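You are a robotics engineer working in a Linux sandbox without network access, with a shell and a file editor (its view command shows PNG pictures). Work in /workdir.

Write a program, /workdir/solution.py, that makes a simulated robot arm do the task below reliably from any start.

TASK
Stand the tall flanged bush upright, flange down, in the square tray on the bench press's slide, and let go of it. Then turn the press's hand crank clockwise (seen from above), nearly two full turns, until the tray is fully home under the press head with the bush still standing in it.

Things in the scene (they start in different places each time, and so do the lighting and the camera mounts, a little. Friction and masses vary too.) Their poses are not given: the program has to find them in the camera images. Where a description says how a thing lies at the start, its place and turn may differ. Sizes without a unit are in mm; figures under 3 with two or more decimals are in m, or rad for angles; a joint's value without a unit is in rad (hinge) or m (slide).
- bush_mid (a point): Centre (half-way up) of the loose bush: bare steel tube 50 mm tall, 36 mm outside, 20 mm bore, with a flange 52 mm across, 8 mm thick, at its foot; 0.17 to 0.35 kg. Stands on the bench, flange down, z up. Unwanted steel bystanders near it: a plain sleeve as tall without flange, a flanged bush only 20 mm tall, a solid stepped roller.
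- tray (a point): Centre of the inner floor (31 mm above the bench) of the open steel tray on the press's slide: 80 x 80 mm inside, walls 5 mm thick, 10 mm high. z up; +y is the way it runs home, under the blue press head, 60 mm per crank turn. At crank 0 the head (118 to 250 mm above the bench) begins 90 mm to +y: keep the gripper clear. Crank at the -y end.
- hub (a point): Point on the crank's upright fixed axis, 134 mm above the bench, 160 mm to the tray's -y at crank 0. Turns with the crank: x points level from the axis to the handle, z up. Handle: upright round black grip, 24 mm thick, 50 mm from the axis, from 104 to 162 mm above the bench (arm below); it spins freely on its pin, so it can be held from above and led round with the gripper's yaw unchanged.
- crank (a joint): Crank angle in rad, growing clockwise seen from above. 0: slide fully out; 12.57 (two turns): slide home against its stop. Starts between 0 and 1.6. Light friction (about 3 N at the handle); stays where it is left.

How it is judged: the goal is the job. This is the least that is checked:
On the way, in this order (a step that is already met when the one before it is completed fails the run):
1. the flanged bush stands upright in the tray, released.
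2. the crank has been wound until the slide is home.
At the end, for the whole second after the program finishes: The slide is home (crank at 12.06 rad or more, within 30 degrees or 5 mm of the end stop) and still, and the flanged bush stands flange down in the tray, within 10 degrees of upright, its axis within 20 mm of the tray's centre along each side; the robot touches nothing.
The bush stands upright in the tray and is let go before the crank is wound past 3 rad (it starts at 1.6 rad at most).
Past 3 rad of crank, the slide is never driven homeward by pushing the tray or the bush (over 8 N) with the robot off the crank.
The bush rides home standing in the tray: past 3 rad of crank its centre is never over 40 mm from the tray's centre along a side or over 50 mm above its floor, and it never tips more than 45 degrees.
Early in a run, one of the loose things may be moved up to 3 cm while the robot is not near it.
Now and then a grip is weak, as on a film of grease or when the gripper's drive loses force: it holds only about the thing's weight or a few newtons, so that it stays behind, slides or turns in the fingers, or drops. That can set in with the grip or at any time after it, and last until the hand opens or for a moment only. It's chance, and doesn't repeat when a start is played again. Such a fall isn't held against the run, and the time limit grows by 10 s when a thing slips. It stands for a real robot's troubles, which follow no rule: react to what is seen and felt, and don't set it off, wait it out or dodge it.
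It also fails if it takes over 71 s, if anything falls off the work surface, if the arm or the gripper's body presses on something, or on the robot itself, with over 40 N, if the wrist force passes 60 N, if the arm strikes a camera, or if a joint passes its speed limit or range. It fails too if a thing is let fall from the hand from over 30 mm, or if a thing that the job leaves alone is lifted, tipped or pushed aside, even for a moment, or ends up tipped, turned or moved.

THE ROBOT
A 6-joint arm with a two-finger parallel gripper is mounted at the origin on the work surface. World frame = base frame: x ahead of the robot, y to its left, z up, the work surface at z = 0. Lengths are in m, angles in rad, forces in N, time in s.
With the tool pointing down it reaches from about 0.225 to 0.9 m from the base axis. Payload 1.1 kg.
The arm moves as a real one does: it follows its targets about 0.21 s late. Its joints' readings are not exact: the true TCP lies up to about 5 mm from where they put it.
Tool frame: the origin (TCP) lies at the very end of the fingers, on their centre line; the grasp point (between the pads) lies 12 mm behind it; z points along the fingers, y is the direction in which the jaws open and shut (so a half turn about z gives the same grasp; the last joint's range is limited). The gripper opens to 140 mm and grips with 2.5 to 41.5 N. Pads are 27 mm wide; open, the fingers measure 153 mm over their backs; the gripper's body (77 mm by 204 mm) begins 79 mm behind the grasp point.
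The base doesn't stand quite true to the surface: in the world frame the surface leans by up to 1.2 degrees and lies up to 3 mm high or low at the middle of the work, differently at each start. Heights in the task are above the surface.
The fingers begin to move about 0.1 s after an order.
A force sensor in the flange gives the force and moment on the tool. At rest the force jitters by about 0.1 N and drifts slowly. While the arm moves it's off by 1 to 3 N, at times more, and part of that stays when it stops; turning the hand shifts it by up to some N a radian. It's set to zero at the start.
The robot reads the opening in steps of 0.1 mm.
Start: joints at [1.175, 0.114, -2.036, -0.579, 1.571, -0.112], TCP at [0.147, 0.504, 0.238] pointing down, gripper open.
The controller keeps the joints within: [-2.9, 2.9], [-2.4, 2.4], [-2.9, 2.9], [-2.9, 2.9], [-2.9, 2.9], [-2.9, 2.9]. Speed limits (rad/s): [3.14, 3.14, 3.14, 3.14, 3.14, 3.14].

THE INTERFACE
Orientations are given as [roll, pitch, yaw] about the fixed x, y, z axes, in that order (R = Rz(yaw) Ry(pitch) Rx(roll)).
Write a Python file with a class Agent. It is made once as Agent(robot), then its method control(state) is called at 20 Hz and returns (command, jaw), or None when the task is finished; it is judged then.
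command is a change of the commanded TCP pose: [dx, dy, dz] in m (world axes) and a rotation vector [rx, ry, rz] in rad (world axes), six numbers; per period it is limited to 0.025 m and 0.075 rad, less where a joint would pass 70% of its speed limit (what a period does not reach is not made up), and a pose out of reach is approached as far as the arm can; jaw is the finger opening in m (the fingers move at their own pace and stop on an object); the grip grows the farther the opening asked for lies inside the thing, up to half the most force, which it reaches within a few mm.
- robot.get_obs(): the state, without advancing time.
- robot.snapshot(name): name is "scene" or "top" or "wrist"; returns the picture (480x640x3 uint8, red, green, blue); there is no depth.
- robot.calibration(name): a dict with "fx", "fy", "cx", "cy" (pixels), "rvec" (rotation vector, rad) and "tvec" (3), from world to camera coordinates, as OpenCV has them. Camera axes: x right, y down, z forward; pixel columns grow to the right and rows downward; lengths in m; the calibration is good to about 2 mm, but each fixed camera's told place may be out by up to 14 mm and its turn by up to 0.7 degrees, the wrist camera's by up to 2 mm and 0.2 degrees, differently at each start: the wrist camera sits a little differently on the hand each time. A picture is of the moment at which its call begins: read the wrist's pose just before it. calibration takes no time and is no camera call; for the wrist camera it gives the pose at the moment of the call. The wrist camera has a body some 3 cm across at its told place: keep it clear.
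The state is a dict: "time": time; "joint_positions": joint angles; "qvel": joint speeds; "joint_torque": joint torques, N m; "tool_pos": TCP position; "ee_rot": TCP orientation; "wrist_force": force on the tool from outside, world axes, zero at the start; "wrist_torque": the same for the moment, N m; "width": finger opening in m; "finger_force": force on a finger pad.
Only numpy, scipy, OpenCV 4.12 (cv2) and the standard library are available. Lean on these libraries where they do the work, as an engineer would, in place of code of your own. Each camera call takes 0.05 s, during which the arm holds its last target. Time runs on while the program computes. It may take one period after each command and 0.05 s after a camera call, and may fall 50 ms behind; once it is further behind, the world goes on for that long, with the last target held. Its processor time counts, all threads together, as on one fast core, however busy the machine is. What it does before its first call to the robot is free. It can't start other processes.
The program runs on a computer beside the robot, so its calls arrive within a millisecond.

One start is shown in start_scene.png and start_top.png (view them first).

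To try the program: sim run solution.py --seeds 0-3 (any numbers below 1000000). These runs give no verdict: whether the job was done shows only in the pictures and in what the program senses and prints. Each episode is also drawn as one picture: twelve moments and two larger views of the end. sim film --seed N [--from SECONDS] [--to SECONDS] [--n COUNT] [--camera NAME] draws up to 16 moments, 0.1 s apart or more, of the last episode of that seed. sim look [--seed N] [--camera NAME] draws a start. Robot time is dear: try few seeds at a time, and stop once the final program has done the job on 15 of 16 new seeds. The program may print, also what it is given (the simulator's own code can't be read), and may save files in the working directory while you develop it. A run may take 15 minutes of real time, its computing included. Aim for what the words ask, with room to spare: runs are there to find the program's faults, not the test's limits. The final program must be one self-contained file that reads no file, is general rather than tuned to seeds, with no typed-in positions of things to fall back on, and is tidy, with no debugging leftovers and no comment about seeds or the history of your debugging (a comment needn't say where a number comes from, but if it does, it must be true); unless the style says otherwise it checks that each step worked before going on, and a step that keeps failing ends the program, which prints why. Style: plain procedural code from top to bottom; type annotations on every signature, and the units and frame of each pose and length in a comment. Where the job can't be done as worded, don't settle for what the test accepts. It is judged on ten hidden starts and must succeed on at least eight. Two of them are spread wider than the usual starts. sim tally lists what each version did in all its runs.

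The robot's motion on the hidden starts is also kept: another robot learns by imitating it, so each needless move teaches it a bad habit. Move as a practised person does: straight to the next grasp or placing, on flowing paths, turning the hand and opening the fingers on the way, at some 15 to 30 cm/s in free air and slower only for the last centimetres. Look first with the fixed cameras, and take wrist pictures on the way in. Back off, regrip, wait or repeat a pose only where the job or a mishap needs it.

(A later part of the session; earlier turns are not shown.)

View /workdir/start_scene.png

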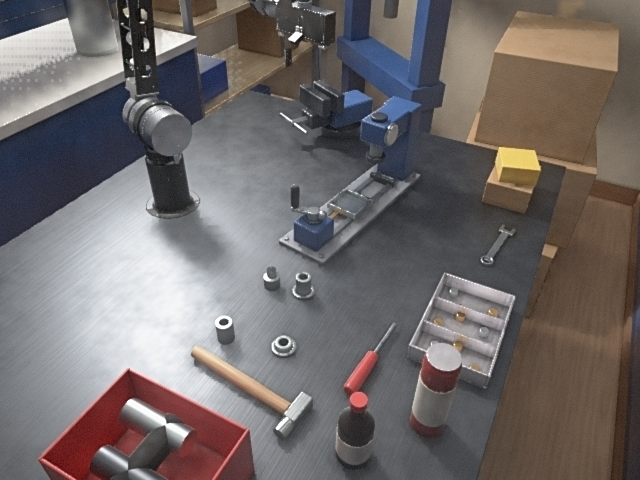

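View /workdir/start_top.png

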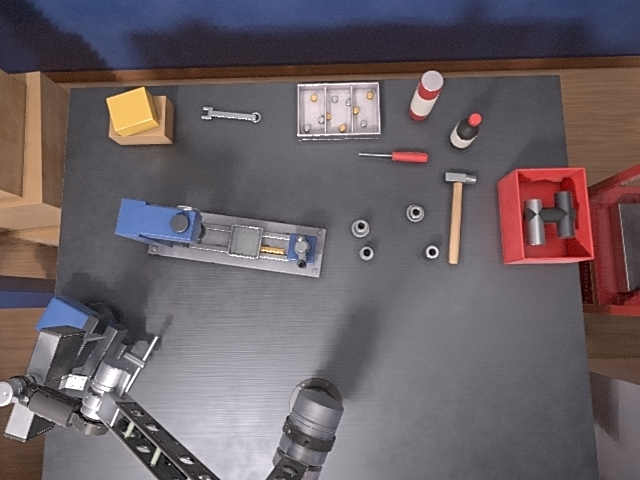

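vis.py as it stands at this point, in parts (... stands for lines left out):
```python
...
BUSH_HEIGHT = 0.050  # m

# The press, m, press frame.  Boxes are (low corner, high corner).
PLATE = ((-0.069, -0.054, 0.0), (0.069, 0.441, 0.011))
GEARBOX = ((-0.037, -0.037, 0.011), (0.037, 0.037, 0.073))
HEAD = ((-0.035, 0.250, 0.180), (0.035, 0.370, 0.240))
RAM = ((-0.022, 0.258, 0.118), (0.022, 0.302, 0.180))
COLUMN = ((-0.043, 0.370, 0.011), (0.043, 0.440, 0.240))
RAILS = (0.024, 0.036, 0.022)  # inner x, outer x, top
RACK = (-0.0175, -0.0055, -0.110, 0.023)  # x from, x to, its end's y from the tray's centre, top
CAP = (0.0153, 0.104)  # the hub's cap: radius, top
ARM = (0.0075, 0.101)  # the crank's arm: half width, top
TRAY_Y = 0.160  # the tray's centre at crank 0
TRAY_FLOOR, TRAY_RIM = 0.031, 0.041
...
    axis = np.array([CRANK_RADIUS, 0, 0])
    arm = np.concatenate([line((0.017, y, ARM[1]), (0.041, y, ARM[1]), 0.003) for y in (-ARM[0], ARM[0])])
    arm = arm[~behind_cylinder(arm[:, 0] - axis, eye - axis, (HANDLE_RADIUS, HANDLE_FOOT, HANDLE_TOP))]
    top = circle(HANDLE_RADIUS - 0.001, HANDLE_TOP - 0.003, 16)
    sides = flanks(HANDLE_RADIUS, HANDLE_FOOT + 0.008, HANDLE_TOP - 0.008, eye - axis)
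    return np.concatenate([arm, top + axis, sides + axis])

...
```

```bash
cd /workdir; python3 - <<'E'
s=open('vis.py').read()
s=s.replace("(0.069, 0.441, 0.011))","(0.069, 0.443, 0.011))").replace("RAILS = (0.024, 0.036, 0.022)","RAILS = (0.023, 0.037, 0.0225)")
s=s.replace("RACK = (-0.0175, -0.0055, -0.110, 0.023)","RACK = (-0.018, -0.006, -0.110, 0.024)").replace("CAP = (0.0153, 0.104)","CAP = (0.0148, 0.1045)").replace("ARM = (0.0075, 0.101)","ARM = (0.0085, 0.100)")
s=s.replace("HANDLE_TOP - 0.003, 16)","HANDLE_TOP - 0.007, 16)").replace("flanks(HANDLE_RADIUS, HANDLE_FOOT + 0.008, HANDLE_TOP - 0.008","flanks(HANDLE_RADIUS - 0.0005, HANDLE_FOOT + 0.012, HANDLE_TOP - 0.008")
open('vis.py','w').write(s)
E
cat > job.py <<'E'


def find_parts(view: View, centre: Array, reach: float) -> list[tuple[Array, Array]]:
    """The turned parts standing within reach (m) of centre (m, world, on the bench): for each, its
    match as BUSH, SHORT_BUSH and SLEEVE, and its foot (m, world) as each of them."""
    found = []
    for ring in find_rings(view, centre + BUSH_HEIGHT * UP, reach, 6):
        scores, feet = zip(*(shape_match(view, ring, shape, centre[2]) for shape in (BUSH, SHORT_BUSH, SLEEVE)))
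        if max(scores) > 0.38:
            found.append((np.array(scores), np.array(feet)))
    return found


def part_match(view: View, pose: Array) -> float:
    """How well the bush at this part pose agrees with the picture, up to 1."""
    return float(match(view, part_placer(view, BUSH, pose)(pose), np.zeros((1, 3)))[0])


def find_tools(view: View, centre: Array) -> Array:
    """Points (m, world) on red or wooden tool handles that lie close to centre (m, world, on the bench)."""
    step = 0.006  # m
    plan, first = plan_view(view, view.image, centre + 0.02 * UP, 0.08, step)
    rows, columns = np.nonzero(plan[..., 0].astype(int) - plan[..., 2] > 50)
    return first + np.c_[step * columns, step * rows, np.full(len(rows), 0.008)]


# ---------------------------------------------------------------- what is known of the scene

@dataclass
class Scene:
    """The present estimate of the scene."""
    press: Array  # press pose
    press_in_scene_camera: Array  # the press pose as that camera, with its own error, has it
    bush: Array  # part pose
    bystanders: list[Array]  # the other parts' feet, m, world
    tools: Array = field(default_factory=lambda: np.zeros((0, 3)))  # m, world
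    press_views: list[View] = field(default_factory=list)  # the latest wrist pictures of the press
    bush_views: list[View] = field(default_factory=list)  # the same of the bush where it now is


def on_bench(scene: Scene, point: Array) -> Array:
    """The place on the bench below a point (both m, world)."""
    return from_press(scene.press, to_press(scene.press, point) * [1, 1, 0])


def tray_centre(press: Array) -> Array:
    """Centre of the tray's floor (m, world)."""
    return from_press(press, [0, TRAY_Y + press[SLIDE], TRAY_FLOOR])


def handle_at(press: Array, bearing: float, height: float) -> Array:
    """Point (m, world) on the handle's axis at a bearing (rad) and height (m), press frame."""
    return from_press(press, spin(bearing) @ [CRANK_RADIUS, 0, height])


def survey(top: View, side: View) -> Scene:
    """Find the press and the parts in the fixed cameras' pictures."""
    spread = np.array([0.02, 0.02, 0.002, 0.005, 0.005, 0.05, 0.01, 0.2])  # a press pose's units
    press = find_press(top)
    press = find_slide([top], fit([top], [press_placer(top, press)], press, spread), -0.002, 0.018)
    side_press = align_press(side, press, 0.05)
    press[BEARING] = side_press[BEARING] = find_handle([top, side], [press, side_press], np.arange(0, 2 * np.pi, 0.15))
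    if press_match(top, press) < 0.3:
        raise Failure("the press is not clear in the top picture")
    parts = find_parts(top, from_press(press, [0, -0.2, 0]), 0.4)
    if not parts:
        raise Failure("no turned parts in the top picture")
    merits = []
    for scores, feet in parts:
        pose = np.r_[feet[0] + side_press[:3] - press[:3], 0, 0]
        merits.append(scores[0] + match(side, part_placer(side, BUSH, pose)(pose), level_grid(0.02, 0.0015)).max())
    bush = parts.pop(int(np.argmax(merits)))[1][0]
    return Scene(press, side_press, np.r_[bush, 0, 0], [feet[scores.argmax()] for scores, feet in parts])


def update_press(scene: Scene, view: View) -> bool:
    """Refine the press pose with a wrist picture, if it shows the press well."""
    press = scene.press
    first = not scene.press_views
    if first:
        press = find_slide([view], align_press(view, press, 0.045), -0.002, 0.018)
    views = scene.press_views[-1:] + [view]
    spread = np.array([0.004, 0.004, 0.003, 0.005, 0.005, 0.01, 0.003, 0.1])  # a press pose's units
    press = fit(views, [press_placer(each, press) for each in views], press, spread, (4, 3, 2))
    if press_match(view, press) < 0.3:
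        return False
    if first:  # the top camera's error is the same for the parts as for the press
        shift = (press - scene.press)[:3]
        scene.bush[:3] += shift
        scene.bystanders = [foot + shift for foot in scene.bystanders]
    scene.press, scene.press_views = press, views
    return True


def update_bush(scene: Scene, view: View, reach: float) -> bool:
    """Place the standing bush, expected within reach (m), and its neighbours by a wrist picture."""
    expected = scene.bush[:3]
    parts = find_parts(view, expected if scene.bush_views else on_bench(scene, expected), reach + 0.08)
    likely = [i for i, (scores, feet) in enumerate(parts)
              if np.linalg.norm(feet[0] - expected) < reach and scores[0] > max(0.45, scores[1], scores[2] - 0.1)]
    if not likely:
        return False
    foot = parts.pop(max(likely, key=lambda i: parts[i][0][0]))[1][0]
    views = (scene.bush_views[-2:] if np.linalg.norm(foot - expected) < 0.005 else []) + [view]
    pose = np.r_[foot, 0, 0]
    spread = np.array([0.005, 0.005, 0.003, 0.001, 0.001])  # a part pose's units
    scene.bush = fit(views, [part_placer(each, BUSH, pose) for each in views], pose, spread)
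    scene.bush_views = views
    seen = [feet[scores.argmax()] for scores, feet in parts]
    scene.bystanders = seen + [old for old in scene.bystanders if all(np.linalg.norm(old - new) > 0.04 for new in seen + [foot])]
    scene.tools = find_tools(view, foot)
    return True


def obstacles(scene: Scene, with_handle: bool = True) -> Array:
    """Points (m, world) on the things that the hand must keep clear of."""
    press = scene.press
    edges = [rectangle(*low[:2], *high[:2], z, 0.02) for low, high in (GEARBOX, HEAD, RAM, COLUMN) for z in (low[2], high[2])]
    edges += [rectangle(*PLATE[0][:2], *PLATE[1], 0.025), circle(0.034, 0.106, 12), circle(0.02, 0.250, 8) + [0, 0.28, 0]]
    edges.append(rectangle(-TRAY_OUTSIDE, -TRAY_OUTSIDE, TRAY_OUTSIDE, TRAY_OUTSIDE, TRAY_RIM, 0.02) + [0, TRAY_Y + press[SLIDE], 0])
    if with_handle:
        axis = spin(press[BEARING]) @ [CRANK_RADIUS, 0, 0]
        edges += [circle(HANDLE_RADIUS, z, 6) + axis for z in np.linspace(HANDLE_FOOT - 0.012, HANDLE_TOP, 4)]
    part = np.concatenate([circle(FLANGE_RADIUS, 0.008, 8), circle(0.02, 0.03, 8), circle(0.02, 0.053, 12)])[:, 0]
    return np.concatenate([from_press(press, np.concatenate(edges)[:, 0]), scene.tools] + [foot + part for foot in scene.bystanders])


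# ---------------------------------------------------------------- moving the arm

PERIOD = 0.05  # s
ARM_DELAY, ARM_EASING = 0.11, 0.115  # s: the arm follows after a delay, then as a first-order lag
CRUISE, CREEP = 0.27, 0.025  # m/s
ACCELERATION = 0.8  # m/s^2
TURN_RATE = 1.1  # rad/s
MARGIN = 0.02  # m, wanted between the hand and other things on the way
BUSH_OPENING, BUSH_SQUEEZE = 0.060, 0.024  # m between the fingers
HANDLE_OPENING, HANDLE_SQUEEZE = 0.060, 0.012  # m between the fingers
BUSH_GRIP = 0.018  # m, the TCP above the bush's foot
HANDLE_GRIP = 0.125  # m, the TCP above the bench

Steps = Generator[tuple[Array, float], None, Any]  # yields one (command, jaw) a period


@dataclass
class Arm:
    """The robot, its latest state and what it was last told."""
    robot: Any
    state: dict
    target: Array  # commanded TCP position, m, world
    turn: Rotation  # commanded tool orientation, world
    jaw: float  # commanded opening, m
    velocity: Array = field(default_factory=lambda: np.zeros(3))  # of the target, m/s, world
    told_at: float = 0.0  # s


@dataclass
class Route:
    """A smooth path of the TCP and the progress along it."""
    points: Array  # m, world
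    along: Array  # each point's distance from the start, m
    limits: Array  # speed allowed at each point, m/s
    start_turn: Rotation  # world
    swing: Array  # rotation vector from start_turn to the last orientation, rad, world
    swing_within: float  # the distance (m) by which the hand has turned
    done: float = 0.0  # m


def pointing_down(yaw: float) -> Rotation:
    """Tool orientation (world) with the fingers down and tool x at a yaw (rad, world)."""
    return Rotation.from_euler("xyz", [np.pi, 0, yaw])


def tray_yaw(press: Array) -> float:
    """The hand's yaw (rad, world) that has its body across the press and its camera away from the head."""
    return float(press[YAW] - np.pi / 2)


def look(arm: Arm, camera: str = "wrist") -> View:
    """Take a picture."""
    hand = arm.robot.get_obs() if camera == "wrist" else None
    calibration = arm.robot.calibration(camera)
    return make_view(arm.robot.snapshot(camera), calibration, hand)


def would_see(arm: Arm, points: Array) -> bool:
    """Whether all points (m, world) are now well inside the wrist picture, above the hand's body."""
    lens = arm.robot.calibration("wrist")
    seen = Rotation.from_rotvec(np.ravel(lens["rvec"])).apply(points) + np.ravel(lens["tvec"])
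    spots = seen[:, :2] / seen[:, 2:] * [lens["fx"], lens["fy"]] + [lens["cx"], lens["cy"]]
    return bool(np.all((spots > [45, 45]) & (spots < [595, 375])))


def elapsed(arm: Arm) -> float:
    """Time (s) that the next command has to cover: one period, or two after a picture."""
    return float(np.clip(arm.robot.get_obs()["time"] - arm.told_at, PERIOD, 2 * PERIOD))


def tell(arm: Arm, position: Array, turn: Rotation) -> Steps:
    """Spend one period commanding a TCP position (m, world) and orientation (world)."""
    step, swing = position - arm.target, (turn * arm.turn.inv()).as_rotvec()
    step *= min(1.0, 0.0245 / (np.linalg.norm(step) + 1e-12))
    swing *= min(1.0, 0.07 / (np.linalg.norm(swing) + 1e-12))
    arm.target, arm.turn = arm.target + step, Rotation.from_rotvec(swing) * arm.turn
    arm.told_at = arm.robot.get_obs()["time"]
    yield np.r_[step, swing], arm.jaw


def hold(arm: Arm) -> Steps:
    """Keep the target for one period."""
    arm.velocity = np.zeros(3)
    yield from tell(arm, arm.target, arm.turn)


def plan(arm: Arm, waypoints: list[Array], turn: Rotation, rounding: float = 0.05, straight: float = 0.0) -> Route:
    """A route on from the present target by waypoints (m, world), its corners cut by up to rounding (m).
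    The hand turns to turn (world) before the last straight (m) of it."""
    lead = [arm.target + 0.1 * arm.velocity] if np.linalg.norm(arm.velocity) > 0.03 else []
    corners = np.array([arm.target, *lead, *waypoints])
    share = np.linspace(0, 1, 25)[:, None]
    pieces = [corners[:1]]
    for before, corner, after in zip(corners, corners[1:], corners[2:]):
        entry, leave = (corner + (end - corner) * min(0.5, rounding / (np.linalg.norm(end - corner) + 1e-9)) for end in (before, after))
        pieces.append((1 - share) ** 2 * entry + 2 * share * (1 - share) * corner + share ** 2 * leave)
    path = np.concatenate(pieces + [corners[-1:]])
    lengths = np.r_[0, np.cumsum(np.linalg.norm(np.diff(path, axis=0), axis=1) + 1e-9)]
    along = np.linspace(0, lengths[-1], max(5, int(lengths[-1] / 0.003)))
    points = np.stack([np.interp(along, lengths, axis) for axis in path.T], 1)
    curvature = np.linalg.norm(np.gradient(np.gradient(points, along, axis=0), along, axis=0), axis=1)
    limits = np.clip(np.sqrt(1.2 * ACCELERATION / (curvature + 1e-6)), 0.08, CRUISE)
    swing = (turn * arm.turn.inv()).as_rotvec()
    swing_within = max(along[-1] - straight, 0.5 * along[-1])
    turning = along <= swing_within
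    limits[turning] = np.minimum(limits[turning], TURN_RATE * swing_within / (np.linalg.norm(swing) + 1e-9))
    limits[-1] = 0.0
    braking = 2 * ACCELERATION * along
    limits = np.sqrt(np.maximum(np.minimum.accumulate((limits ** 2 + braking)[::-1])[::-1] - braking, 0))
    return Route(points, along, limits, arm.turn, swing, swing_within)


def turn_at(route: Route, distance: Any) -> Rotation:
    """The hand's orientation (world) at one or more distances (m) along a route."""
    share = np.minimum(np.asarray(distance) / route.swing_within, 1.0)
    return Rotation.from_rotvec(np.multiply.outer(share, route.swing)) * route.start_turn


def remaining(route: Route) -> float:
    """Distance (m) still to be commanded."""
    return float(route.along[-1] - route.done)


def advance(arm: Arm, route: Route, top_speed: float = CRUISE) -> Steps:
    """Go on along a route for one period, at no more than top_speed (m/s)."""
    time = elapsed(arm)
    speed = np.linalg.norm(arm.velocity)
    allowed = np.interp(route.done + 0.5 * speed * time, route.along, route.limits)
    speed = min(speed + ACCELERATION * time, top_speed, max(allowed, min(CREEP, route.limits.max())))
    route.done = min(route.done + speed * time, route.along[-1])
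    here, behind = (np.array([np.interp(distance, route.along, axis) for axis in route.points.T])
                    for distance in (route.done, route.done - 0.002))
    arm.velocity = (here - behind) / (np.linalg.norm(here - behind) + 1e-9) * speed * (remaining(route) > 0)
    yield from tell(arm, here, turn_at(route, route.done))


def settle(arm: Arm, within: float) -> Steps:
    """Hold until the TCP is within a distance (m) of its target, for half a second at most."""
    until = arm.state["time"] + 0.5
    while np.linalg.norm(arm.state["tool_pos"] - arm.target) > within and arm.state["time"] < until:
        yield from hold(arm)


def follow(arm: Arm, route: Route) -> Steps:
    """Go to a route's end."""
    while remaining(route) > 0:
        yield from advance(arm, route)


def close_on(arm: Arm, squeeze: float, size: float) -> Steps:
    """Close the fingers towards squeeze (m); returns whether they stop on something of this size (m)."""
    arm.jaw = squeeze
    until = arm.state["time"] + 1.0
    while arm.state["time"] < until:
        before = arm.state["width"]
        yield from hold(arm)
        if arm.state["width"] < size + 0.004 and before - arm.state["width"] < 0.0005:
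            break
    return abs(arm.state["width"] - size) < 0.004


def let_go(arm: Arm, opening: float) -> Steps:
    """Open the fingers to an opening (m), holding still until they are well off what they held."""
    free = min(arm.state["width"] + 0.006, opening - 0.002)  # m
    arm.jaw = opening
    until = arm.state["time"] + 1.0
    while arm.state["width"] < free:
        if arm.state["time"] > until:
            raise Failure("the fingers do not open")
        yield from hold(arm)


def clearance(positions: Array, turns: Rotation, opening: float, loaded: bool, points: Array) -> Array:
    """For each TCP pose (m, world) the least distance (m) from the hand, with this opening (m) and
    perhaps loaded with the bush, to points (m, world)."""
    half = opening / 2 + 0.007  # m; the boxes are the fingers, the body, the camera and the bush, tool frame
    boxes = [((-0.0135, -half, -0.091), (0.0135, half, 0.0)), ((-0.0385, -0.102, -0.22), (0.0385, 0.102, -0.091)),
             ((0.038, -0.012, -0.191), (0.091, 0.022, -0.156))]
    if loaded:
        boxes.append(((-FLANGE_RADIUS, -FLANGE_RADIUS, -0.03), (FLANGE_RADIUS, FLANGE_RADIUS, BUSH_GRIP)))
    local = ((points - positions[:, None]) @ turns.as_matrix()).astype(np.float32)
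    gaps = [np.maximum(np.abs(local - (low + high) / 2) - (high - low) / 2, 0) for low, high in np.array(boxes, np.float32)]
    return np.sqrt(np.min([np.einsum("ijk,ijk->ij", gap, gap).min(1) for gap in gaps], 0))


def first_clear(routes: list[Route], opening: float, loaded: bool, points: Array) -> Route:
    """The first route that keeps MARGIN from points (m, world) between its two ends, else the clearest."""
    gaps = []
    for route in routes:
        inner = slice(12, -12, 4) if len(route.along) > 30 else slice(None)
        gaps.append(clearance(route.points[inner], turn_at(route, route.along[inner]), opening, loaded, points).min())
        if gaps[-1] >= MARGIN:
            return route
    return routes[int(np.argmax(np.array(gaps) > max(gaps) - 0.002))]


# ---------------------------------------------------------------- fetching the bush

def grasp_turn(arm: Arm, scene: Scene) -> Rotation:
    """The orientation (world) for taking the standing bush: clear of its neighbours, with little turning."""
    foot = scene.bush[:3]
    now = arm.turn.as_euler("xyz")[2]
    yaws = tray_yaw(scene.press) + np.radians(np.arange(-80, 100, 10))
    yaws = yaws[np.arctan2(foot[1], foot[0]) - yaws < 2.7]  # the last joint's range
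    turns = Rotation.concatenate([pointing_down(yaw) for yaw in yaws])
    points = obstacles(scene)
    gaps = np.min([clearance(np.tile(foot + height * UP, (len(yaws), 1)), turns, BUSH_OPENING, False, points)
                   for height in (BUSH_GRIP, BUSH_GRIP + 0.03)], 0)
    turning = np.abs(yaws - now) + 1.2 * np.abs(yaws - tray_yaw(scene.press))
    return turns[int(np.argmin(turning + 200 * np.maximum(MARGIN - gaps, 0)))]


def route_to_bush(arm: Arm, scene: Scene, by: list[Array]) -> Route:
    """A route by waypoints (m, world) and down on the bush; it ends above it until the wrist camera has seen it."""
    foot, turn = scene.bush[:3], grasp_turn(arm, scene)
    end = foot + (BUSH_GRIP if scene.bush_views else 0.09) * UP
    if np.linalg.norm((arm.target - foot)[:2]) < 0.008 and arm.target[2] - foot[2] < 0.12:
        return plan(arm, [(arm.target[2] - foot[2] + BUSH_GRIP) / 2 * UP + foot, end], turn, straight=0.04)
    routes = [plan(arm, by + [foot + height * UP, end], turn, 0.15 if by else height - 0.07, 0.06)
              for height in (0.115, 0.15, 0.19, 0.23, 0.28)]
    return first_clear(routes, BUSH_OPENING, False, obstacles(scene))


def pass_the_press(arm: Arm, scene: Scene) -> Steps:
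    """Set out for the bush on a path that passes the press, and measure the press on the way."""
    press = scene.press
    start, goal = to_press(press, arm.target), to_press(press, scene.bush[:3])
    abreast = np.interp(0.22, [goal[1], start[1]], [goal[0], start[0]])  # m, press x of the straight line at the head
    beside = from_press(press, [np.clip(abreast, -0.17, 0.17), 0.22, 0.28])
    arm.jaw = BUSH_OPENING
    route = route_to_bush(arm, scene, [beside])
    looks, next_look = 0, 0.0
    while remaining(route) > 0.22 or (looks == 0 and remaining(route) > 0):
        landmarks = np.array([tray_centre(scene.press), from_press(scene.press, [0, 0, CAP[1]])])
        past_head = to_press(scene.press, arm.state["tool_pos"])[1] < 0.22
        if looks < 3 and past_head and arm.state["time"] >= next_look and would_see(arm, landmarks):
            looks += update_press(scene, look(arm))
            next_look = arm.state["time"] + 0.35
        yield from advance(arm, route)


def take_bush(arm: Arm, scene: Scene) -> Steps:
    """Go down on the standing bush, steered by wrist pictures, and grip it; returns whether it is held."""
    route = route_to_bush(arm, scene, [])
    next_look, misses = 0.0, 0
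    while remaining(route) > 0 or not scene.bush_views:
        top = scene.bush[:3] + BUSH_HEIGHT * UP
        can_steer = arm.target[2] - top[2] > 0.03
        if can_steer and arm.state["time"] >= next_look and would_see(arm, top[None]):
            next_look = arm.state["time"] + 0.3
            if update_bush(scene, look(arm), 0.045 if scene.bush_views else 0.06):
                route = route_to_bush(arm, scene, [])
        if remaining(route) == 0:
            misses += 1
            if misses > 10:
                return False
        yield from advance(arm, route)
    yield from settle(arm, 0.007)
    return (yield from close_on(arm, BUSH_SQUEEZE, 2 * TUBE_RADIUS))


# ---------------------------------------------------------------- standing it in the tray

def holds_bush(arm: Arm) -> bool:
    """Whether the fingers are still stopped by the bush's tube."""
    return arm.state["width"] > 2 * TUBE_RADIUS - 0.005


def route_to_tray(arm: Arm, scene: Scene, end: Array) -> Route:
    """The shortest clear route for the bush round or over the crank to end (m, world); low ones first."""
    press = scene.press
    routes = []
    for height in np.array([0.075, 0.105, 0.19]) + BUSH_GRIP:  # m, the TCP above the bench
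        up, over = (on_bench(scene, point) + height * UP for point in (arm.target, end))
        detours = [[]] + [[from_press(press, [side * x, y, height])] for side in (-1, 1) for x, y in ((0.11, 0.0), (0.14, -0.02), (0.18, -0.04))]
        detours += [[from_press(press, [side * 0.115, y, height]) for y in (-0.09, 0.07)] for side in (-1, 1)]
        level = [plan(arm, [up, *by, over, end], pointing_down(tray_yaw(press)), 0.07, 0.1) for by in detours]
        routes += sorted(level, key=remaining)
    return first_clear(routes, 2 * TUBE_RADIUS, True, obstacles(scene))


def sag(arm: Arm) -> float:
    """How far (m) the bush has slid down in the fingers, by a wrist picture."""
    hand = arm.robot.get_obs()
    view = look(arm)
    pose = np.r_[hand["tool_pos"] - BUSH_GRIP * UP, 0, 0]
    drops = np.arange(-0.006, 0.03, 0.001)
    shifts = (level_grid(0.004, 0.001)[None] - np.outer(drops, UP)[:, None]).reshape(-1, 3)
    scores = match(view, part_placer(view, BUSH, pose)(pose), shifts)
    print("sag", shifts[scores.argmax()], scores.max())
    return float(-shifts[scores.argmax(), 2])


def set_down(arm: Arm, lowest: float) -> Steps:
    """Creep down until the bush touches, to a TCP height of lowest (m, world) at most; returns whether it did."""
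    forces = [arm.state["wrist_force"][2]]
    while arm.state["tool_pos"][2] > lowest and holds_bush(arm):
        if forces[-1] - np.median(forces[-8:]) > 3.0:
            arm.velocity = np.zeros(3)
            yield from tell(arm, np.r_[arm.target[:2], arm.state["tool_pos"][2]], arm.turn)
            return True
        yield from tell(arm, arm.target - CREEP * PERIOD * UP, arm.turn)
        forces.append(arm.state["wrist_force"][2])
    return False


def carry_to_tray(arm: Arm, scene: Scene) -> Steps:
    """Carry the bush to the tray and set it down; returns whether it was still in the hand by then."""
    end = tray_centre(scene.press) + (BUSH_GRIP + 0.006) * UP
    route = route_to_tray(arm, scene, end)
    lowered = None
    while remaining(route) > max(lowered or 0.0, 0.0):
        if not holds_bush(arm):
            scene.bush = np.r_[on_bench(scene, arm.state["tool_pos"]), 0, 0]
            return False
        if lowered is None and remaining(route) < 0.09:
            lowered = sag(arm)
        yield from advance(arm, route)
    yield from set_down(arm, end[2] - 0.016)
    scene.bush = np.r_[tray_centre(scene.press), 0, 0]
    return holds_bush(arm)


def stands_in_tray(view: View, press: Array, reach: float) -> bool:
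    """Whether the picture shows the bush upright on the tray's floor, within reach (m) of its centre."""
    pose = np.r_[tray_centre(press), 0, 0]
    shifts = level_grid(reach, 0.001)
    scores = match(view, part_placer(view, BUSH, pose)(pose), shifts)
    print("in tray", shifts[scores.argmax()], scores.max())
    return bool(scores.max() > 0.35)


def load_tray(arm: Arm, scene: Scene) -> Steps:
    """Stand the bush in the tray, let go and rise off it; if it gets away, find it and take it again."""
    for _ in range(4):
        if (yield from take_bush(arm, scene)) and (yield from carry_to_tray(arm, scene)):
            yield from let_go(arm, BUSH_OPENING)
            route = route_to_handle(arm, scene, [tray_centre(scene.press) + 0.085 * UP])
            while route.done < 0.045:
                yield from advance(arm, route)
            if stands_in_tray(look(arm), scene.press, 0.018):
                return route
        print("the bush got away; looking for it")
        raise Failure("lost")
    raise Failure("the bush could not be stood in the tray")


# ---------------------------------------------------------------- winding the crank

WIND_RATE, FEEL_RATE = 3.2, 0.4  # rad/s


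def route_to_handle(arm: Arm, scene: Scene, by: list[Array]) -> Route:
    """A route by waypoints (m, world) that brings the open fingers along the press to either side of the handle."""
    press = scene.press
    end = handle_at(press, press[BEARING], HANDLE_GRIP)
    in_line = end + press_axes(press) @ [0, 0.06, 0.012]
    ahead = to_press(press, arm.target)[1] - to_press(press, in_line)[1] > 0.02
    return plan(arm, by + [in_line] * int(ahead) + [end], pointing_down(tray_yaw(press)), 0.04)


def take_handle(arm: Arm, scene: Scene, route: Route) -> Steps:
    """Follow a route to the handle, measure the crank on the way in and grip; returns whether it is held."""
    arm.jaw = HANDLE_OPENING
    for distance in (0.085, 0.035):  # m before the handle
        while remaining(route) > distance:
            yield from advance(arm, route)
        if update_press(scene, look(arm)):
            route = route_to_handle(arm, scene, [])
    yield from follow(arm, route)
    yield from settle(arm, 0.005)
    return (yield from close_on(arm, HANDLE_SQUEEZE, 2 * HANDLE_RADIUS))


def wind(arm: Arm, scene: Scene) -> Steps:
    """Lead the handle round, yielding to sideways force, until the slide is felt to meet its stop.
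    Keeps the press pose up to date; returns False if the handle got away first."""
    press = scene.press
    axes = press_axes(press)
    first_bearing, to_go = press[BEARING], CRANK_HOME - press[SLIDE] / FEED  # rad
    centre = arm.target - axes @ spin(first_bearing) @ [CRANK_RADIUS, 0, 0]  # of the TCP's circle, m, world
    rest = arm.state["wrist_force"].copy()
    led, rate, turned, at_stop = 0.0, 0.0, 0.0, False
    while not at_stop and turned < to_go + 0.35:
        x, y, _ = (arm.state["tool_pos"] - centre) @ axes
        turned += (first_bearing - turned - np.arctan2(y, x) + np.pi) % (2 * np.pi) - np.pi
        outward, backward, _ = (axes @ spin(first_bearing - turned)).T
        force = arm.state["wrist_force"] - rest
        print("W %.2f turned %.2f/%.2f rate %.2f r %.1f Fr %.1f Ft %.1f Fz %.1f w %.1f ff %.1f c" % (arm.state["time"], turned, to_go, rate, 1e3 * np.hypot(x, y), force @ outward, force @ backward, force[2], 1e3 * arm.state["width"], arm.state["finger_force"]), (1e3 * to_press(press, centre)).round(1))
        if arm.state["width"] < 2 * HANDLE_RADIUS - 0.005 or np.linalg.norm(force) > 30:
            break
        at_stop = turned > to_go - 0.3 and rate <= FEEL_RATE and force @ backward > 9.0
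        centre = centre + 0.0008 * PERIOD * ((force @ outward) * outward + force[2] * UP)
        rate = min(rate + 8 * PERIOD, WIND_RATE, np.sqrt(FEEL_RATE ** 2 + 2 * 6 * max(to_go - 0.2 - led - rate * PERIOD, 0)))
        led += rate * PERIOD
        lead = [CRANK_RADIUS, -CRANK_RADIUS * rate * ARM_EASING, 0]  # ahead along the tangent, to undo the lag's shrinking of the circle
        yield from tell(arm, arm.state["tool_pos"] if at_stop else centre + axes @ spin(first_bearing - led) @ lead, arm.turn)
    yield from tell(arm, arm.state["tool_pos"], arm.turn)
    press[BEARING], press[SLIDE] = first_bearing - turned, press[SLIDE] + FEED * turned
    return at_stop


def do_job(arm: Arm) -> Steps:
    """The whole job."""
    scene = survey(look(arm, "top"), look(arm, "scene"))
    yield from pass_the_press(arm, scene)
    route = yield from load_tray(arm, scene)
    yield from take_handle(arm, scene, route)
    print("press", scene.press.round(4), np.degrees(scene.press[BEARING] + scene.press[SLIDE] / FEED))
    print((yield from wind(arm, scene)), np.degrees(scene.press[BEARING]) % 360)
    yield from let_go(arm, HANDLE_OPENING)
    yield from follow(arm, plan(arm, [arm.target + 0.06 * UP], arm.turn))


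class Agent:
    """Runs the job, one command a period."""

    def __init__(self, robot: Any) -> None:
        state = robot.get_obs()
        self.arm = Arm(robot, state, np.array(state["tool_pos"]), Rotation.from_euler("xyz", state["ee_rot"]), state["width"])
        self.steps = do_job(self.arm)

    def control(self, state: dict) -> Optional[tuple[Array, float]]:
        """The next (command, jaw), or None when the job is over."""
        self.arm.state = state
        try:
            return next(self.steps, None)
        except Failure as failure:
            print(f"giving up: {failure}")
            return None
E
cat > devtail.py <<'E'

import pickle as _pk, os as _os, time as _tm
class _Rec:
    def __init__(s,r): s.r=r; s.pics=[]
    def get_obs(s): return s.r.get_obs()
    def calibration(s,n): return s.r.calibration(n)
    def snapshot(s,n):
        st=s.r.get_obs();c=s.r.calibration(n);im=s.r.snapshot(n);s.pics.append((n,st,c,im));return im
_A=Agent
class Agent(_A):
    def __init__(s,robot):
        s.rec=_Rec(robot);s.log=[];_A.__init__(s,s.rec)
    def control(s,st):
        try: o=_A.control(s,st)
        except Exception:
            import traceback;print(traceback.format_exc());o=None
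        s.log.append((st,s.arm.target.copy(),s.arm.turn.as_euler('xyz'),s.arm.told_at,s.arm.jaw))
        if o is None:
            f='/workdir/d/r_%d_%d.pkl'%(_tm.time(),int(s.rec.pics[0][3].sum())%1000);_pk.dump((s.rec.pics,s.log),open(f,'wb'));print(f)
        return o
E
cat > tl.py <<'E'
import pickle,sys,numpy as np,glob
np.set_printoptions(precision=1,suppress=True,linewidth=200)
f=sys.argv[1] if sys.argv[1]!='-' else sorted(glob.glob('d/r_*'))[-1]
P,L=pickle.load(open(f,'rb'));a,b,k=float(sys.argv[2]),float(sys.argv[3]),int(sys.argv[4])
print([(p[0][0],round(p[1]['time'],2)) for p in P])
for i in range(1,len(L),k):
    s=L[i][0]
    if a<=s['time']<=b: print('%.2f'%s['time'],'tgt',1e3*L[i][1],'pos',1e3*s['tool_pos'],'v %.0f'%(1e3*np.linalg.norm(s['tool_pos']-L[i-1][0]['tool_pos'])/(s['time']-L[i-1][0]['time'])),'yaw %.2f'%s['ee_rot'][2],'F',s['wrist_force'],'w %.1f ff %.1f'%(1e3*s['width'],s['finger_force']))
E
cat vis.py job.py devtail.py > dev.py; sim run dev.py --seeds 3; python3 tl.py - 0 11 1
```

```text
seed 3: ran (9.22 s, 0.07 s of it while the program computed)
  peaks (forces smoothed over 0.04 s; joint_speed as a share of its limit): {'wrist_N': 17.34, 'joint_speed': 0.25}
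  printed:
    sag [-0.001 -0.001  0.005] 0.47877747
    in tray [0.003 0.    0.   ] 0.33919978
    the bush got away; looking for it
    giving up: lost
    /workdir/d/r_1799222023_315.pkl
seed 3 drawn, picture: /workdir/pics/film_14_3.png
1 run
[('t', 0.0), ('s', 0.05), ('w', 1.62), ('w', 1.97), ('w', 2.37), ('w', 2.67), ('w', 2.97), ('w', 3.27), ('w', 6.02), ('w', 7.87)]
0.22 tgt [152.8 490.8 239.6] pos [146.7 503.3 237.7] v 0 yaw 1.29 F [ 0.   0.2 -0. ] w 139.7 ff 0.0
0.27 tgt [156.3 483.7 240.7] pos [146.9 503.  238. ] v 8 yaw 1.28 F [-0.3  0.9  0. ] w 139.7 ff 0.0
0.32 tgt [160.6 474.8 242.1] pos [147.8 501.5 238.5] v 38 yaw 1.27 F [-0.6  1.  -0.9] w 134.9 ff 0.0
0.37 tgt [165.8 464.1 243.8] pos [149.5 498.4 239.2] v 71 yaw 1.26 F [-0.9  0.9 -1.6] w 126.1 ff 0.0
0.42 tgt [171.6 452.2 245.6] pos [151.8 493.8 240. ] v 105 yaw 1.24 F [-0.9  1.6 -1.1] w 116.1 ff 0.0
0.47 tgt [177.5 440.3 247.5] pos [154.9 487.7 241. ] v 139 yaw 1.21 F [-0.8 -0.8 -0.6] w 105.4 ff 0.0
0.52 tgt [183.3 428.4 249.3] pos [158.7 480.1 242.2] v 171 yaw 1.18 F [-1.  -0.7 -0.7] w 94.6 ff 0.0
0.57 tgt [189.1 416.4 251.1] pos [163.2 471.2 243.7] v 201 yaw 1.13 F [-0.6  1.   0.1] w 83.7 ff 0.0
0.62 tgt [194.9 404.5 253. ] pos [168.2 461.4 245.4] v 224 yaw 1.09 F [-0.4 -0.1  0.4] w 72.9 ff 0.0
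0.67 tgt [200.7 392.6 254.8] pos [173.5 450.8 247.2] v 240 yaw 1.04 F [ 0.4  0.6 -0.7] w 64.5 ff 0.0
0.72 tgt [206.6 380.7 256.7] pos [179.1 439.7 249.1] v 251 yaw 0.99 F [-0.3  0.7 -1. ] w 61.6 ff 0.0
0.77 tgt [212.4 368.8 258.5] pos [184.8 428.3 251. ] v 257 yaw 0.94 F [-0.4 -0.2 -1.5] w 60.6 ff 0.0
0.82 tgt [218.2 356.8 260.3] pos [190.5 416.7 252.9] v 261 yaw 0.88 F [ 0.6  0.5 -1.6] w 60.2 ff 0.0
0.87 tgt [224.  344.9 261.9] pos [196.4 405.  254.8] v 264 yaw 0.83 F [ 1.5  0.4 -1.4] w 60.0 ff 0.0
0.92 tgt [229.9 332.9 263.2] pos [202.2 393.2 256.7] v 266 yaw 0.78 F [ 0.2  0.6 -1.2] w 60.0 ff 0.0
0.97 tgt [235.7 320.9 264.2] pos [208.  381.4 258.5] v 267 yaw 0.72 F [-0.3 -0.2 -1.2] w 60.0 ff 0.0
1.02 tgt [241.6 308.9 264.9] pos [213.9 369.5 260.2] v 267 yaw 0.67 F [ 0.2  0.1 -1. ] w 60.0 ff 0.0
1.07 tgt [247.5 296.9 265.4] pos [219.7 357.6 261.8] v 267 yaw 0.61 F [ 0.4 -0.6 -1.3] w 60.0 ff 0.0
1.12 tgt [253.4 284.8 265.6] pos [225.6 345.7 263.3] v 267 yaw 0.56 F [ 1.7 -0.5 -1.6] w 60.0 ff 0.0
1.17 tgt [259.2 272.8 265.4] pos [231.5 333.8 264.5] v 267 yaw 0.50 F [ 0.5 -0.3 -0.9] w 60.0 ff 0.0
1.22 tgt [265.1 260.8 265. ] pos [237.4 321.8 265.4] v 267 yaw 0.45 F [ 0.  -1.5 -1.1] w 60.0 ff 0.0
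1.27 tgt [271.  248.7 264.3] pos [243.2 309.8 266.1] v 267 yaw 0.39 F [ 0.6 -0.9  0.2] w 60.0 ff 0.0
1.32 tgt [276.9 236.7 263.2] pos [249.1 297.8 266.5] v 267 yaw 0.34 F [ 0.  -1.5 -0. ] w 60.0 ff 0.0
1.37 tgt [282.7 224.8 261.9] pos [255.  285.8 266.6] v 267 yaw 0.28 F [-0.2 -2.   1.4] w 60.0 ff 0.0
1.42 tgt [288.5 212.8 260.3] pos [260.9 273.8 266.4] v 267 yaw 0.23 F [ 0.9 -1.7 -0.4] w 60.0 ff 0.0
1.47 tgt [294.4 200.9 258.4] pos [266.8 261.9 265.9] v 267 yaw 0.17 F [ 0.9 -2.  -0.5] w 60.0 ff 0.0
1.52 tgt [300.2 189.  256.3] pos [272.6 249.9 265.2] v 267 yaw 0.12 F [-0.4 -2.8 -1.2] w 60.0 ff 0.0
1.57 tgt [305.9 177.2 253.8] pos [278.5 238.  264.1] v 267 yaw 0.06 F [-0.2 -2.9  0.3] w 60.0 ff 0.0
1.62 tgt [316.4 155.7 248.5] pos [284.1 225.9 262.6] v 267 yaw 0.01 F [-0.2 -1.9  0.5] w 60.0 ff 0.0
1.72 tgt [323.1 142.1 244.6] pos [294.8 202.9 259. ] v 256 yaw -0.10 F [ 1.2 -2.7  0.8] w 60.0 ff 0.0
1.77 tgt [328.8 130.5 241. ] pos [299.8 192.7 257.2] v 230 yaw -0.14 F [ 0.  -2.2  0.7] w 60.0 ff 0.0
1.82 tgt [334.4 119.  237.2] pos [305.6 181.4 255. ] v 259 yaw -0.19 F [ 0.1 -2.2 -0.7] w 60.0 ff 0.0
1.87 tgt [340.  107.5 233. ] pos [311.7 169.3 252.5] v 277 yaw -0.25 F [ 0.2 -2.8 -0.9] w 60.0 ff 0.0
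1.92 tgt [345.6  96.1 228.7] pos [317.8 157.  249.4] v 281 yaw -0.30 F [ 0.4 -3.5 -1.6] w 60.0 ff 0.0
1.97 tgt [355.7  75.3 220.7] pos [323.8 144.8 246. ] v 279 yaw -0.36 F [ 0.5 -3.3 -0.4] w 60.0 ff 0.0
2.07 tgt [362.2  62.  215.6] pos [334.7 122.  238.6] v 264 yaw -0.48 F [-1.3 -3.5 -0. ] w 60.0 ff 0.0
2.12 tgt [367.8  50.7 211.2] pos [339.5 111.9 235.2] v 235 yaw -0.52 F [-1.7 -2.8  0.4] w 60.0 ff 0.0
2.17 tgt [373.3  39.3 206.8] pos [345.3 100.7 231.4] v 261 yaw -0.57 F [-1.6 -2.2 -0.3] w 60.0 ff 0.0
2.22 tgt [378.3  29.2 202.9] pos [351.3  88.9 227.1] v 279 yaw -0.63 F [-0.5 -2.4  0.3] w 60.0 ff 0.0
2.27 tgt [383.   19.5 198.1] pos [357.2  76.9 222.5] v 283 yaw -0.69 F [ 0.6 -2.8 -0.3] w 60.0 ff 0.0
2.32 tgt [387.6  10.1 192.4] pos [362.9  65.1 217.9] v 278 yaw -0.75 F [ 0.3 -3.7 -1. ] w 60.0 ff 0.0
2.37 tgt [397.6  -8.5 180.1] pos [368.4  53.7 213.4] v 268 yaw -0.81 F [-0.1 -2.3 -0.3] w 60.0 ff 0.0
2.47 tgt [404.8 -20.3 172. ] pos [378.2  33.  204.4] v 246 yaw -0.92 F [-1.  -3.5 -0.3] w 60.0 ff 0.0
2.52 tgt [411.2 -30.1 165.2] pos [382.6  24.1 200.1] v 217 yaw -0.96 F [-2.4 -2.7  0.3] w 60.0 ff 0.0
2.57 tgt [417.6 -39.9 158.5] pos [387.9  14.2 194.8] v 247 yaw -1.01 F [-2.4 -3.   0.1] w 60.0 ff 0.0
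2.62 tgt [424.  -49.6 151.7] pos [393.3   3.7 188.2] v 271 yaw -1.05 F [-2.1 -2.7 -1.4] w 60.0 ff 0.0
2.67 tgt [435.7 -67.2 139.2] pos [399.1  -6.7 181. ] v 279 yaw -1.10 F [-0.7 -2.4 -2.8] w 60.0 ff 0.0
2.77 tgt [443.2 -78.6 130.9] pos [410.7 -26.6 167.3] v 268 yaw -1.17 F [-0.9 -4.  -1. ] w 60.0 ff 0.0
2.82 tgt [448.7 -86.9 124.7] pos [416.  -35.3 161.3] v 236 yaw -1.20 F [-1.7 -2.4 -0.6] w 60.0 ff 0.0
2.87 tgt [452.9 -93.3 118.8] pos [422.4 -44.9 155.2] v 262 yaw -1.24 F [-1.5 -3.3 -0.6] w 60.0 ff 0.0
2.92 tgt [456.3 -98.5 111. ] pos [429.3 -55.1 148.4] v 280 yaw -1.27 F [-2.1 -2.7 -1.1] w 60.0 ff 0.0
2.97 tgt [ 459.6 -103.4  102. ] pos [435.7 -64.9 141.2] v 275 yaw -1.31 F [-1.  -4.1 -1.4] w 60.0 ff 0.0
3.07 tgt [ 461.1 -105.7   98.8] pos [445.9 -81.3 127.2] v 240 yaw -1.37 F [-2.2 -4.4 -0.1] w 60.0 ff 0.0
3.12 tgt [ 462.1 -107.1  100.7] pos [449.4 -87.2 121.1] v 184 yaw -1.39 F [-2.6 -3.2 -0.4] w 60.0 ff 0.0
3.17 tgt [ 462.  -106.9  100.2] pos [452.6 -92.2 115.5] v 163 yaw -1.41 F [-1.7 -3.1 -0.7] w 60.0 ff 0.0
3.22 tgt [ 462.  -106.8   94.1] pos [454.9 -96.3 110.4] v 138 yaw -1.42 F [-1.7 -4.5 -0.5] w 60.0 ff 0.0
3.27 tgt [ 461.8 -106.4   74.1] pos [456.6 -99.4 106.7] v 103 yaw -1.44 F [-1.8 -3.4 -1.2] w 60.0 ff 0.0
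3.37 tgt [ 461.7 -106.1   62. ] pos [ 460.  -103.3  102. ] v 69 yaw -1.46 F [-2.3 -3.4 -0.9] w 60.0 ff 0.0
3.42 tgt [ 461.6 -105.9   48.6] pos [ 461.6 -104.4   99.1] v 71 yaw -1.47 F [-2.7 -3.   0.6] w 60.0 ff 0.0
3.47 tgt [ 461.6 -105.8   37.5] pos [ 463.7 -105.5   93.8] v 116 yaw -1.48 F [-1.8 -3.1  0.9] w 60.0 ff 0.0
3.52 tgt [ 461.6 -105.8   28.3] pos [ 464.7 -105.9   85.2] v 173 yaw -1.49 F [-2.1 -2.7  0.9] w 60.0 ff 0.0
3.57 tgt [ 461.6 -105.8   21.2] pos [ 464.7 -105.9   74.5] v 215 yaw -1.50 F [-2.9 -2.7  0.7] w 60.0 ff 0.0
3.62 tgt [ 461.6 -105.8   16. ] pos [ 464.3 -105.8   63. ] v 230 yaw -1.51 F [-2.1 -3.5 -0.9] w 60.0 ff 0.0
3.67 tgt [ 461.6 -105.8   13.2] pos [ 463.8 -105.6   51.9] v 222 yaw -1.52 F [-2.  -3.3 -0.4] w 60.0 ff 0.0
3.72 tgt [ 461.6 -105.8   12. ] pos [ 463.4 -105.4   41.9] v 200 yaw -1.52 F [-1.7 -3.3 -0.5] w 60.0 ff 0.0
3.77 tgt [ 461.6 -105.8   10.9] pos [ 462.9 -105.3   33.5] v 169 yaw -1.52 F [-1.4 -2.8 -0.4] w 60.0 ff 0.0
3.82 tgt [ 461.6 -105.8   10.9] pos [ 462.6 -105.2   26.8] v 134 yaw -1.52 F [-1.1 -2.7 -0.4] w 60.0 ff 0.0
3.87 tgt [ 461.6 -105.8   10.9] pos [ 462.4 -105.1   21.9] v 98 yaw -1.53 F [-2.4 -2.7 -1.1] w 60.0 ff 0.0
3.92 tgt [ 461.6 -105.8   10.9] pos [ 462.3 -105.1   18.5] v 68 yaw -1.53 F [-1.6 -2.5 -0.5] w 60.0 ff 0.0
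3.97 tgt [ 461.6 -105.8   10.9] pos [ 462.4 -105.1   16.3] v 43 yaw -1.53 F [-1.9 -2.5 -0.4] w 60.0 ff 0.0
4.02 tgt [ 461.6 -105.8   10.9] pos [ 462.4 -105.1   15. ] v 26 yaw -1.53 F [-1.4 -3.  -0.5] w 60.0 ff 0.0
4.07 tgt [ 461.6 -105.8   10.9] pos [ 462.5 -105.2   14.3] v 15 yaw -1.53 F [-2.  -3.2 -0.2] w 60.0 ff 0.0
4.12 tgt [ 461.6 -105.8   10.9] pos [ 462.6 -105.2   13.8] v 10 yaw -1.53 F [-2.2 -3.2  0.1] w 55.3 ff 0.0
4.17 tgt [ 461.6 -105.8   10.9] pos [ 462.6 -105.2   13.4] v 7 yaw -1.53 F [-2.1 -3.   0. ] w 46.5 ff 0.0
4.22 tgt [ 461.6 -105.8   10.9] pos [ 462.4 -105.2   13.1] v 7 yaw -1.53 F [-5.2 -1.8  4.4] w 36.4 ff 3.2
4.27 tgt [ 461.6 -105.8   10.9] pos [ 462.6 -105.3   13. ] v 4 yaw -1.53 F [-2.5 -2.4  1.9] w 34.6 ff 20.7
4.32 tgt [ 461.6 -105.8   12.9] pos [ 462.7 -105.4   13. ] v 3 yaw -1.53 F [-3.  -2.7  3.8] w 34.6 ff 20.7
4.37 tgt [ 461.6 -105.8   16.9] pos [ 462.8 -105.4   13. ] v 2 yaw -1.53 F [-3.3 -2.7  5.2] w 34.6 ff 20.7
4.42 tgt [ 461.6 -105.8   22.9] pos [ 462.8 -105.4   13. ] v 0 yaw -1.53 F [-3.2 -2.6  5. ] w 34.6 ff 20.7
4.47 tgt [ 461.6 -105.8   30.9] pos [ 462.5 -105.4   13.1] v 6 yaw -1.53 F [-1.9 -3.3  0.5] w 34.6 ff 20.7
4.52 tgt [ 461.6 -105.8   40.9] pos [ 461.2 -105.    13.4] v 28 yaw -1.53 F [-2.4 -2.9 -3.5] w 34.6 ff 20.7
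4.57 tgt [ 461.7 -105.8   52.9] pos [ 460.1 -104.6   15.6] v 48 yaw -1.53 F [-2.2 -2.7 -3.8] w 34.6 ff 20.7
4.62 tgt [ 462.9 -105.2   63.9] pos [ 459.9 -104.5   20.1] v 90 yaw -1.53 F [-1.6 -2.8 -4. ] w 34.6 ff 20.7
4.67 tgt [ 465.8 -103.6   72.6] pos [ 459.5 -104.4   26.3] v 125 yaw -1.53 F [-1.8 -3.  -3.9] w 34.6 ff 20.7
4.72 tgt [ 470.3 -101.3   79.6] pos [ 459.4 -104.4   34.2] v 158 yaw -1.53 F [-2.2 -2.1 -3.9] w 34.6 ff 20.7
4.77 tgt [476.6 -98.   85.1] pos [ 460.1 -104.6   43.3] v 183 yaw -1.53 F [-3.4 -3.1 -3.6] w 34.6 ff 20.7
4.82 tgt [484.8 -93.7  89.2] pos [ 461.8 -104.4   52.8] v 193 yaw -1.53 F [-3.  -2.5 -3. ] w 34.6 ff 20.7
4.87 tgt [495.3 -88.2  91.7] pos [ 464.5 -103.6   61.8] v 188 yaw -1.53 F [-2.7 -2.5 -3.1] w 34.6 ff 20.7
4.92 tgt [507.2 -81.9  92.5] pos [ 468.4 -102.    69.7] v 179 yaw -1.53 F [-2.8 -3.5 -3.2] w 34.6 ff 20.7
4.97 tgt [517.4 -74.8  92.6] pos [473.6 -99.5  76.3] v 176 yaw -1.53 F [-3.4 -3.4 -3. ] w 34.6 ff 20.7
5.02 tgt [526.1 -66.   92.7] pos [480.4 -96.1  81.6] v 186 yaw -1.53 F [-2.1 -3.6 -2.8] w 34.6 ff 20.7
5.07 tgt [533.2 -55.5  92.8] pos [488.7 -91.9  85.6] v 202 yaw -1.53 F [-1.3 -4.4 -2.3] w 34.6 ff 20.7
5.12 tgt [538.7 -43.3  92.8] pos [497.9 -86.7  88.6] v 219 yaw -1.53 F [-1.5 -4.3 -2.6] w 34.6 ff 20.7
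5.17 tgt [542.4 -30.3  92.9] pos [507.  -80.4  90.6] v 225 yaw -1.53 F [-1.5 -4.  -3. ] w 34.6 ff 20.7
5.22 tgt [544.5 -17.   93. ] pos [515.4 -72.7  91.7] v 230 yaw -1.53 F [-1.7 -5.  -2.8] w 34.6 ff 20.7
5.27 tgt [545.4  -3.5  93. ] pos [522.9 -63.6  92.3] v 236 yaw -1.53 F [-0.9 -4.2 -3.5] w 34.6 ff 20.7
5.32 tgt [545.2  10.   93. ] pos [529.2 -53.2  92.6] v 244 yaw -1.53 F [-0.6 -4.9 -2.1] w 34.6 ff 20.7
5.37 tgt [544.6  23.5  93. ] pos [534.2 -41.7  92.8] v 250 yaw -1.53 F [-0.5 -3.7 -2.1] w 34.6 ff 20.7
5.42 tgt [543.9  37.   93. ] pos [537.9 -29.5  92.9] v 255 yaw -1.53 F [-1.3 -3.2 -2.4] w 34.6 ff 20.7
5.47 tgt [542.2  50.4  93.1] pos [540.3 -16.8  93. ] v 259 yaw -1.53 F [-1.9 -3.1 -3.3] w 34.6 ff 20.7
5.52 tgt [539.5  63.6  93.1] pos [541.7  -3.7  93.1] v 263 yaw -1.53 F [-1.7 -3.4 -3.4] w 34.6 ff 20.7
5.57 tgt [535.5  76.5  93. ] pos [542.4   9.5  93.1] v 265 yaw -1.53 F [-0.8 -3.3 -2.3] w 34.6 ff 20.7
5.62 tgt [530.4  89.   93. ] pos [542.2  22.8  93.2] v 266 yaw -1.53 F [-1.2 -3.3 -2.9] w 34.6 ff 20.7
5.67 tgt [524.1 100.9  93. ] pos [541.5  36.1  93.2] v 267 yaw -1.53 F [-1.9 -3.3 -2. ] w 34.6 ff 20.7
5.72 tgt [516.7 112.2  92.9] pos [539.8  49.4  93.1] v 266 yaw -1.53 F [-1.5 -2.1 -1.6] w 34.6 ff 20.7
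5.77 tgt [508.3 122.7  92.9] pos [536.8  62.4  92.8] v 267 yaw -1.53 F [-1.5 -3.4 -2.4] w 34.6 ff 20.7
5.82 tgt [499.  132.5  92.8] pos [532.7  75.1  92.7] v 267 yaw -1.53 F [-0.7 -3.4 -3.2] w 34.6 ff 20.7
5.87 tgt [488.9 141.5  92.7] pos [527.5  87.4  92.6] v 267 yaw -1.53 F [-1.2 -2.1 -2.9] w 34.6 ff 20.7
5.92 tgt [478.5 150.   92.6] pos [521.3  99.1  92.6] v 266 yaw -1.53 F [-2.8 -2.4 -3.1] w 34.6 ff 20.7
5.97 tgt [467.9 158.5  92.3] pos [514.  110.3  92.6] v 266 yaw -1.53 F [-1.4 -2.1 -2.2] w 34.6 ff 20.7
6.02 tgt [448.9 173.8  90.3] pos [505.8 120.8  92.5] v 266 yaw -1.53 F [-1.6 -3.2 -3.3] w 34.6 ff 20.7
6.12 tgt [438.4 182.1  88. ] pos [488.  139.4  92.4] v 258 yaw -1.53 F [-1.9 -3.2 -2.6] w 34.6 ff 20.7
6.17 tgt [431.6 187.6  85.1] pos [479.7 147.2  92.3] v 228 yaw -1.53 F [-1.3 -4.5 -2.1] w 34.6 ff 20.7
6.22 tgt [426.8 191.4  81.5] pos [470.5 155.7  91.8] v 250 yaw -1.53 F [-2.7 -3.3 -2.4] w 34.6 ff 20.7
6.27 tgt [424.1 193.5  77.3] pos [460.6 164.2  90.7] v 263 yaw -1.53 F [-2.3 -1.7 -2.7] w 34.6 ff 20.7
6.32 tgt [423.2 194.2  71.4] pos [451.2 171.9  88.9] v 246 yaw -1.53 F [-2.9 -2.1 -3.1] w 34.6 ff 20.7
6.37 tgt [423.  194.2  63.9] pos [443.  178.4  86.6] v 212 yaw -1.53 F [-2.7 -1.6 -2.8] w 34.6 ff 20.7
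6.42 tgt [423.  194.1  59. ] pos [436.8 183.5  83.9] v 170 yaw -1.53 F [-2.2 -2.4 -2.5] w 34.6 ff 20.7
6.47 tgt [422.9 194.1  56.2] pos [432.4 187.2  80.5] v 134 yaw -1.53 F [-2.1 -2.8 -2.2] w 34.6 ff 20.7
6.52 tgt [422.9 194.1  55. ] pos [429.4 189.7  76. ] v 120 yaw -1.53 F [-2.8 -2.8 -2.5] w 34.6 ff 20.7
6.57 tgt [422.9 194.1  54.1] pos [427.1 191.2  70.8] v 116 yaw -1.53 F [-2.2 -2.3 -2.3] w 34.6 ff 20.7
6.62 tgt [422.9 194.1  52.9] pos [425.3 192.1  66. ] v 104 yaw -1.53 F [-1.6 -2.6 -2.2] w 34.6 ff 20.7
6.67 tgt [422.9 194.1  51.6] pos [424.3 192.6  62.2] v 80 yaw -1.53 F [-1.9 -2.7 -2.7] w 34.6 ff 20.7
6.72 tgt [422.9 194.1  50.4] pos [423.8 193.   59.4] v 57 yaw -1.53 F [-2.  -2.7 -2.9] w 34.6 ff 20.7
6.77 tgt [422.9 194.1  49.1] pos [423.7 193.4  57.4] v 41 yaw -1.53 F [-1.6 -2.7 -2.5] w 34.6 ff 20.7
6.82 tgt [422.9 194.1  47.9] pos [423.7 193.8  55.8] v 33 yaw -1.53 F [-2.2 -3.3 -2.5] w 34.6 ff 20.7
6.87 tgt [422.9 194.1  46.6] pos [423.8 194.   54.4] v 29 yaw -1.53 F [-2.2 -3.1 -2.9] w 34.6 ff 20.7
6.92 tgt [422.9 194.1  45.4] pos [423.8 194.2  53. ] v 28 yaw -1.53 F [-1.8 -3.1 -2.6] w 34.6 ff 20.7
6.97 tgt [422.9 194.1  44.1] pos [423.7 194.4  51.7] v 27 yaw -1.53 F [-2.1 -2.8 -2.6] w 34.6 ff 20.7
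7.02 tgt [422.9 194.1  42.9] pos [423.6 194.5  50.3] v 27 yaw -1.53 F [-1.9 -3.5 -2.1] w 34.6 ff 20.7
7.07 tgt [422.9 194.1  41.6] pos [423.5 194.6  49. ] v 27 yaw -1.53 F [-1.9 -3.7 -2. ] w 34.6 ff 20.7
7.12 tgt [422.9 194.1  40.4] pos [423.5 194.7  47.6] v 27 yaw -1.53 F [-1.6 -3.4 -2.8] w 34.6 ff 20.7
7.17 tgt [422.9 194.1  39.1] pos [423.4 194.7  46.3] v 27 yaw -1.53 F [-2.  -3.4 -2.7] w 34.6 ff 20.7
7.22 tgt [422.9 194.1  37.9] pos [423.4 194.7  45. ] v 26 yaw -1.53 F [-1.4 -3.2 -2.9] w 34.6 ff 20.7
7.27 tgt [422.9 194.1  44.8] pos [424.6 195.2  44.8] v 26 yaw -1.53 F [-4.5 -4.3 11.8] w 34.6 ff 20.6
7.32 tgt [422.9 194.1  44.8] pos [425.7 195.6  44.8] v 23 yaw -1.53 F [-6.  -4.3 17.7] w 34.4 ff 20.7
7.37 tgt [422.9 194.1  44.8] pos [426.3 195.8  44.8] v 12 yaw -1.53 F [-4.7 -4.1 14.4] w 34.4 ff 20.7
7.42 tgt [422.9 194.1  44.8] pos [426.1 195.7  44.8] v 4 yaw -1.53 F [-1.4 -2.7  5.3] w 34.4 ff 20.7
7.47 tgt [422.9 194.1  44.8] pos [424.6 195.3  44.2] v 33 yaw -1.53 F [-1.8 -2.9 -0.6] w 39.2 ff 0.0
7.52 tgt [422.9 194.1  46.8] pos [423.9 195.   44.1] v 16 yaw -1.53 F [-1.8 -3.2 -1.2] w 48.0 ff 0.0
7.57 tgt [422.9 194.1  50.8] pos [423.7 195.   44.5] v 8 yaw -1.53 F [-1.6 -3.3 -0.9] w 55.7 ff 0.0
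7.62 tgt [422.9 194.1  56.8] pos [423.5 194.9  44.9] v 9 yaw -1.53 F [-1.7 -3.3 -0.8] w 58.5 ff 0.0
7.67 tgt [422.9 194.1  64.8] pos [423.1 194.8  45.6] v 17 yaw -1.53 F [-1.7 -3.1 -0.6] w 59.5 ff 0.0
7.72 tgt [422.9 194.1  74.8] pos [422.5 194.6  47.1] v 33 yaw -1.53 F [-1.8 -3.3 -1.1] w 59.8 ff 0.0
7.77 tgt [422.7 193.7  86.8] pos [421.8 194.4  49.9] v 58 yaw -1.53 F [-2.2 -3.3 -1.8] w 59.9 ff 0.0
7.82 tgt [421.8 191.7  96.5] pos [421.5 194.3  54.5] v 92 yaw -1.53 F [-2.2 -3.7 -1.1] w 60.0 ff 0.0
7.87 tgt [421.8 191.7  96.5] pos [421.6 194.3  61. ] v 129 yaw -1.53 F [-2.1 -3.8 -1. ] w 60.0 ff 0.0
```

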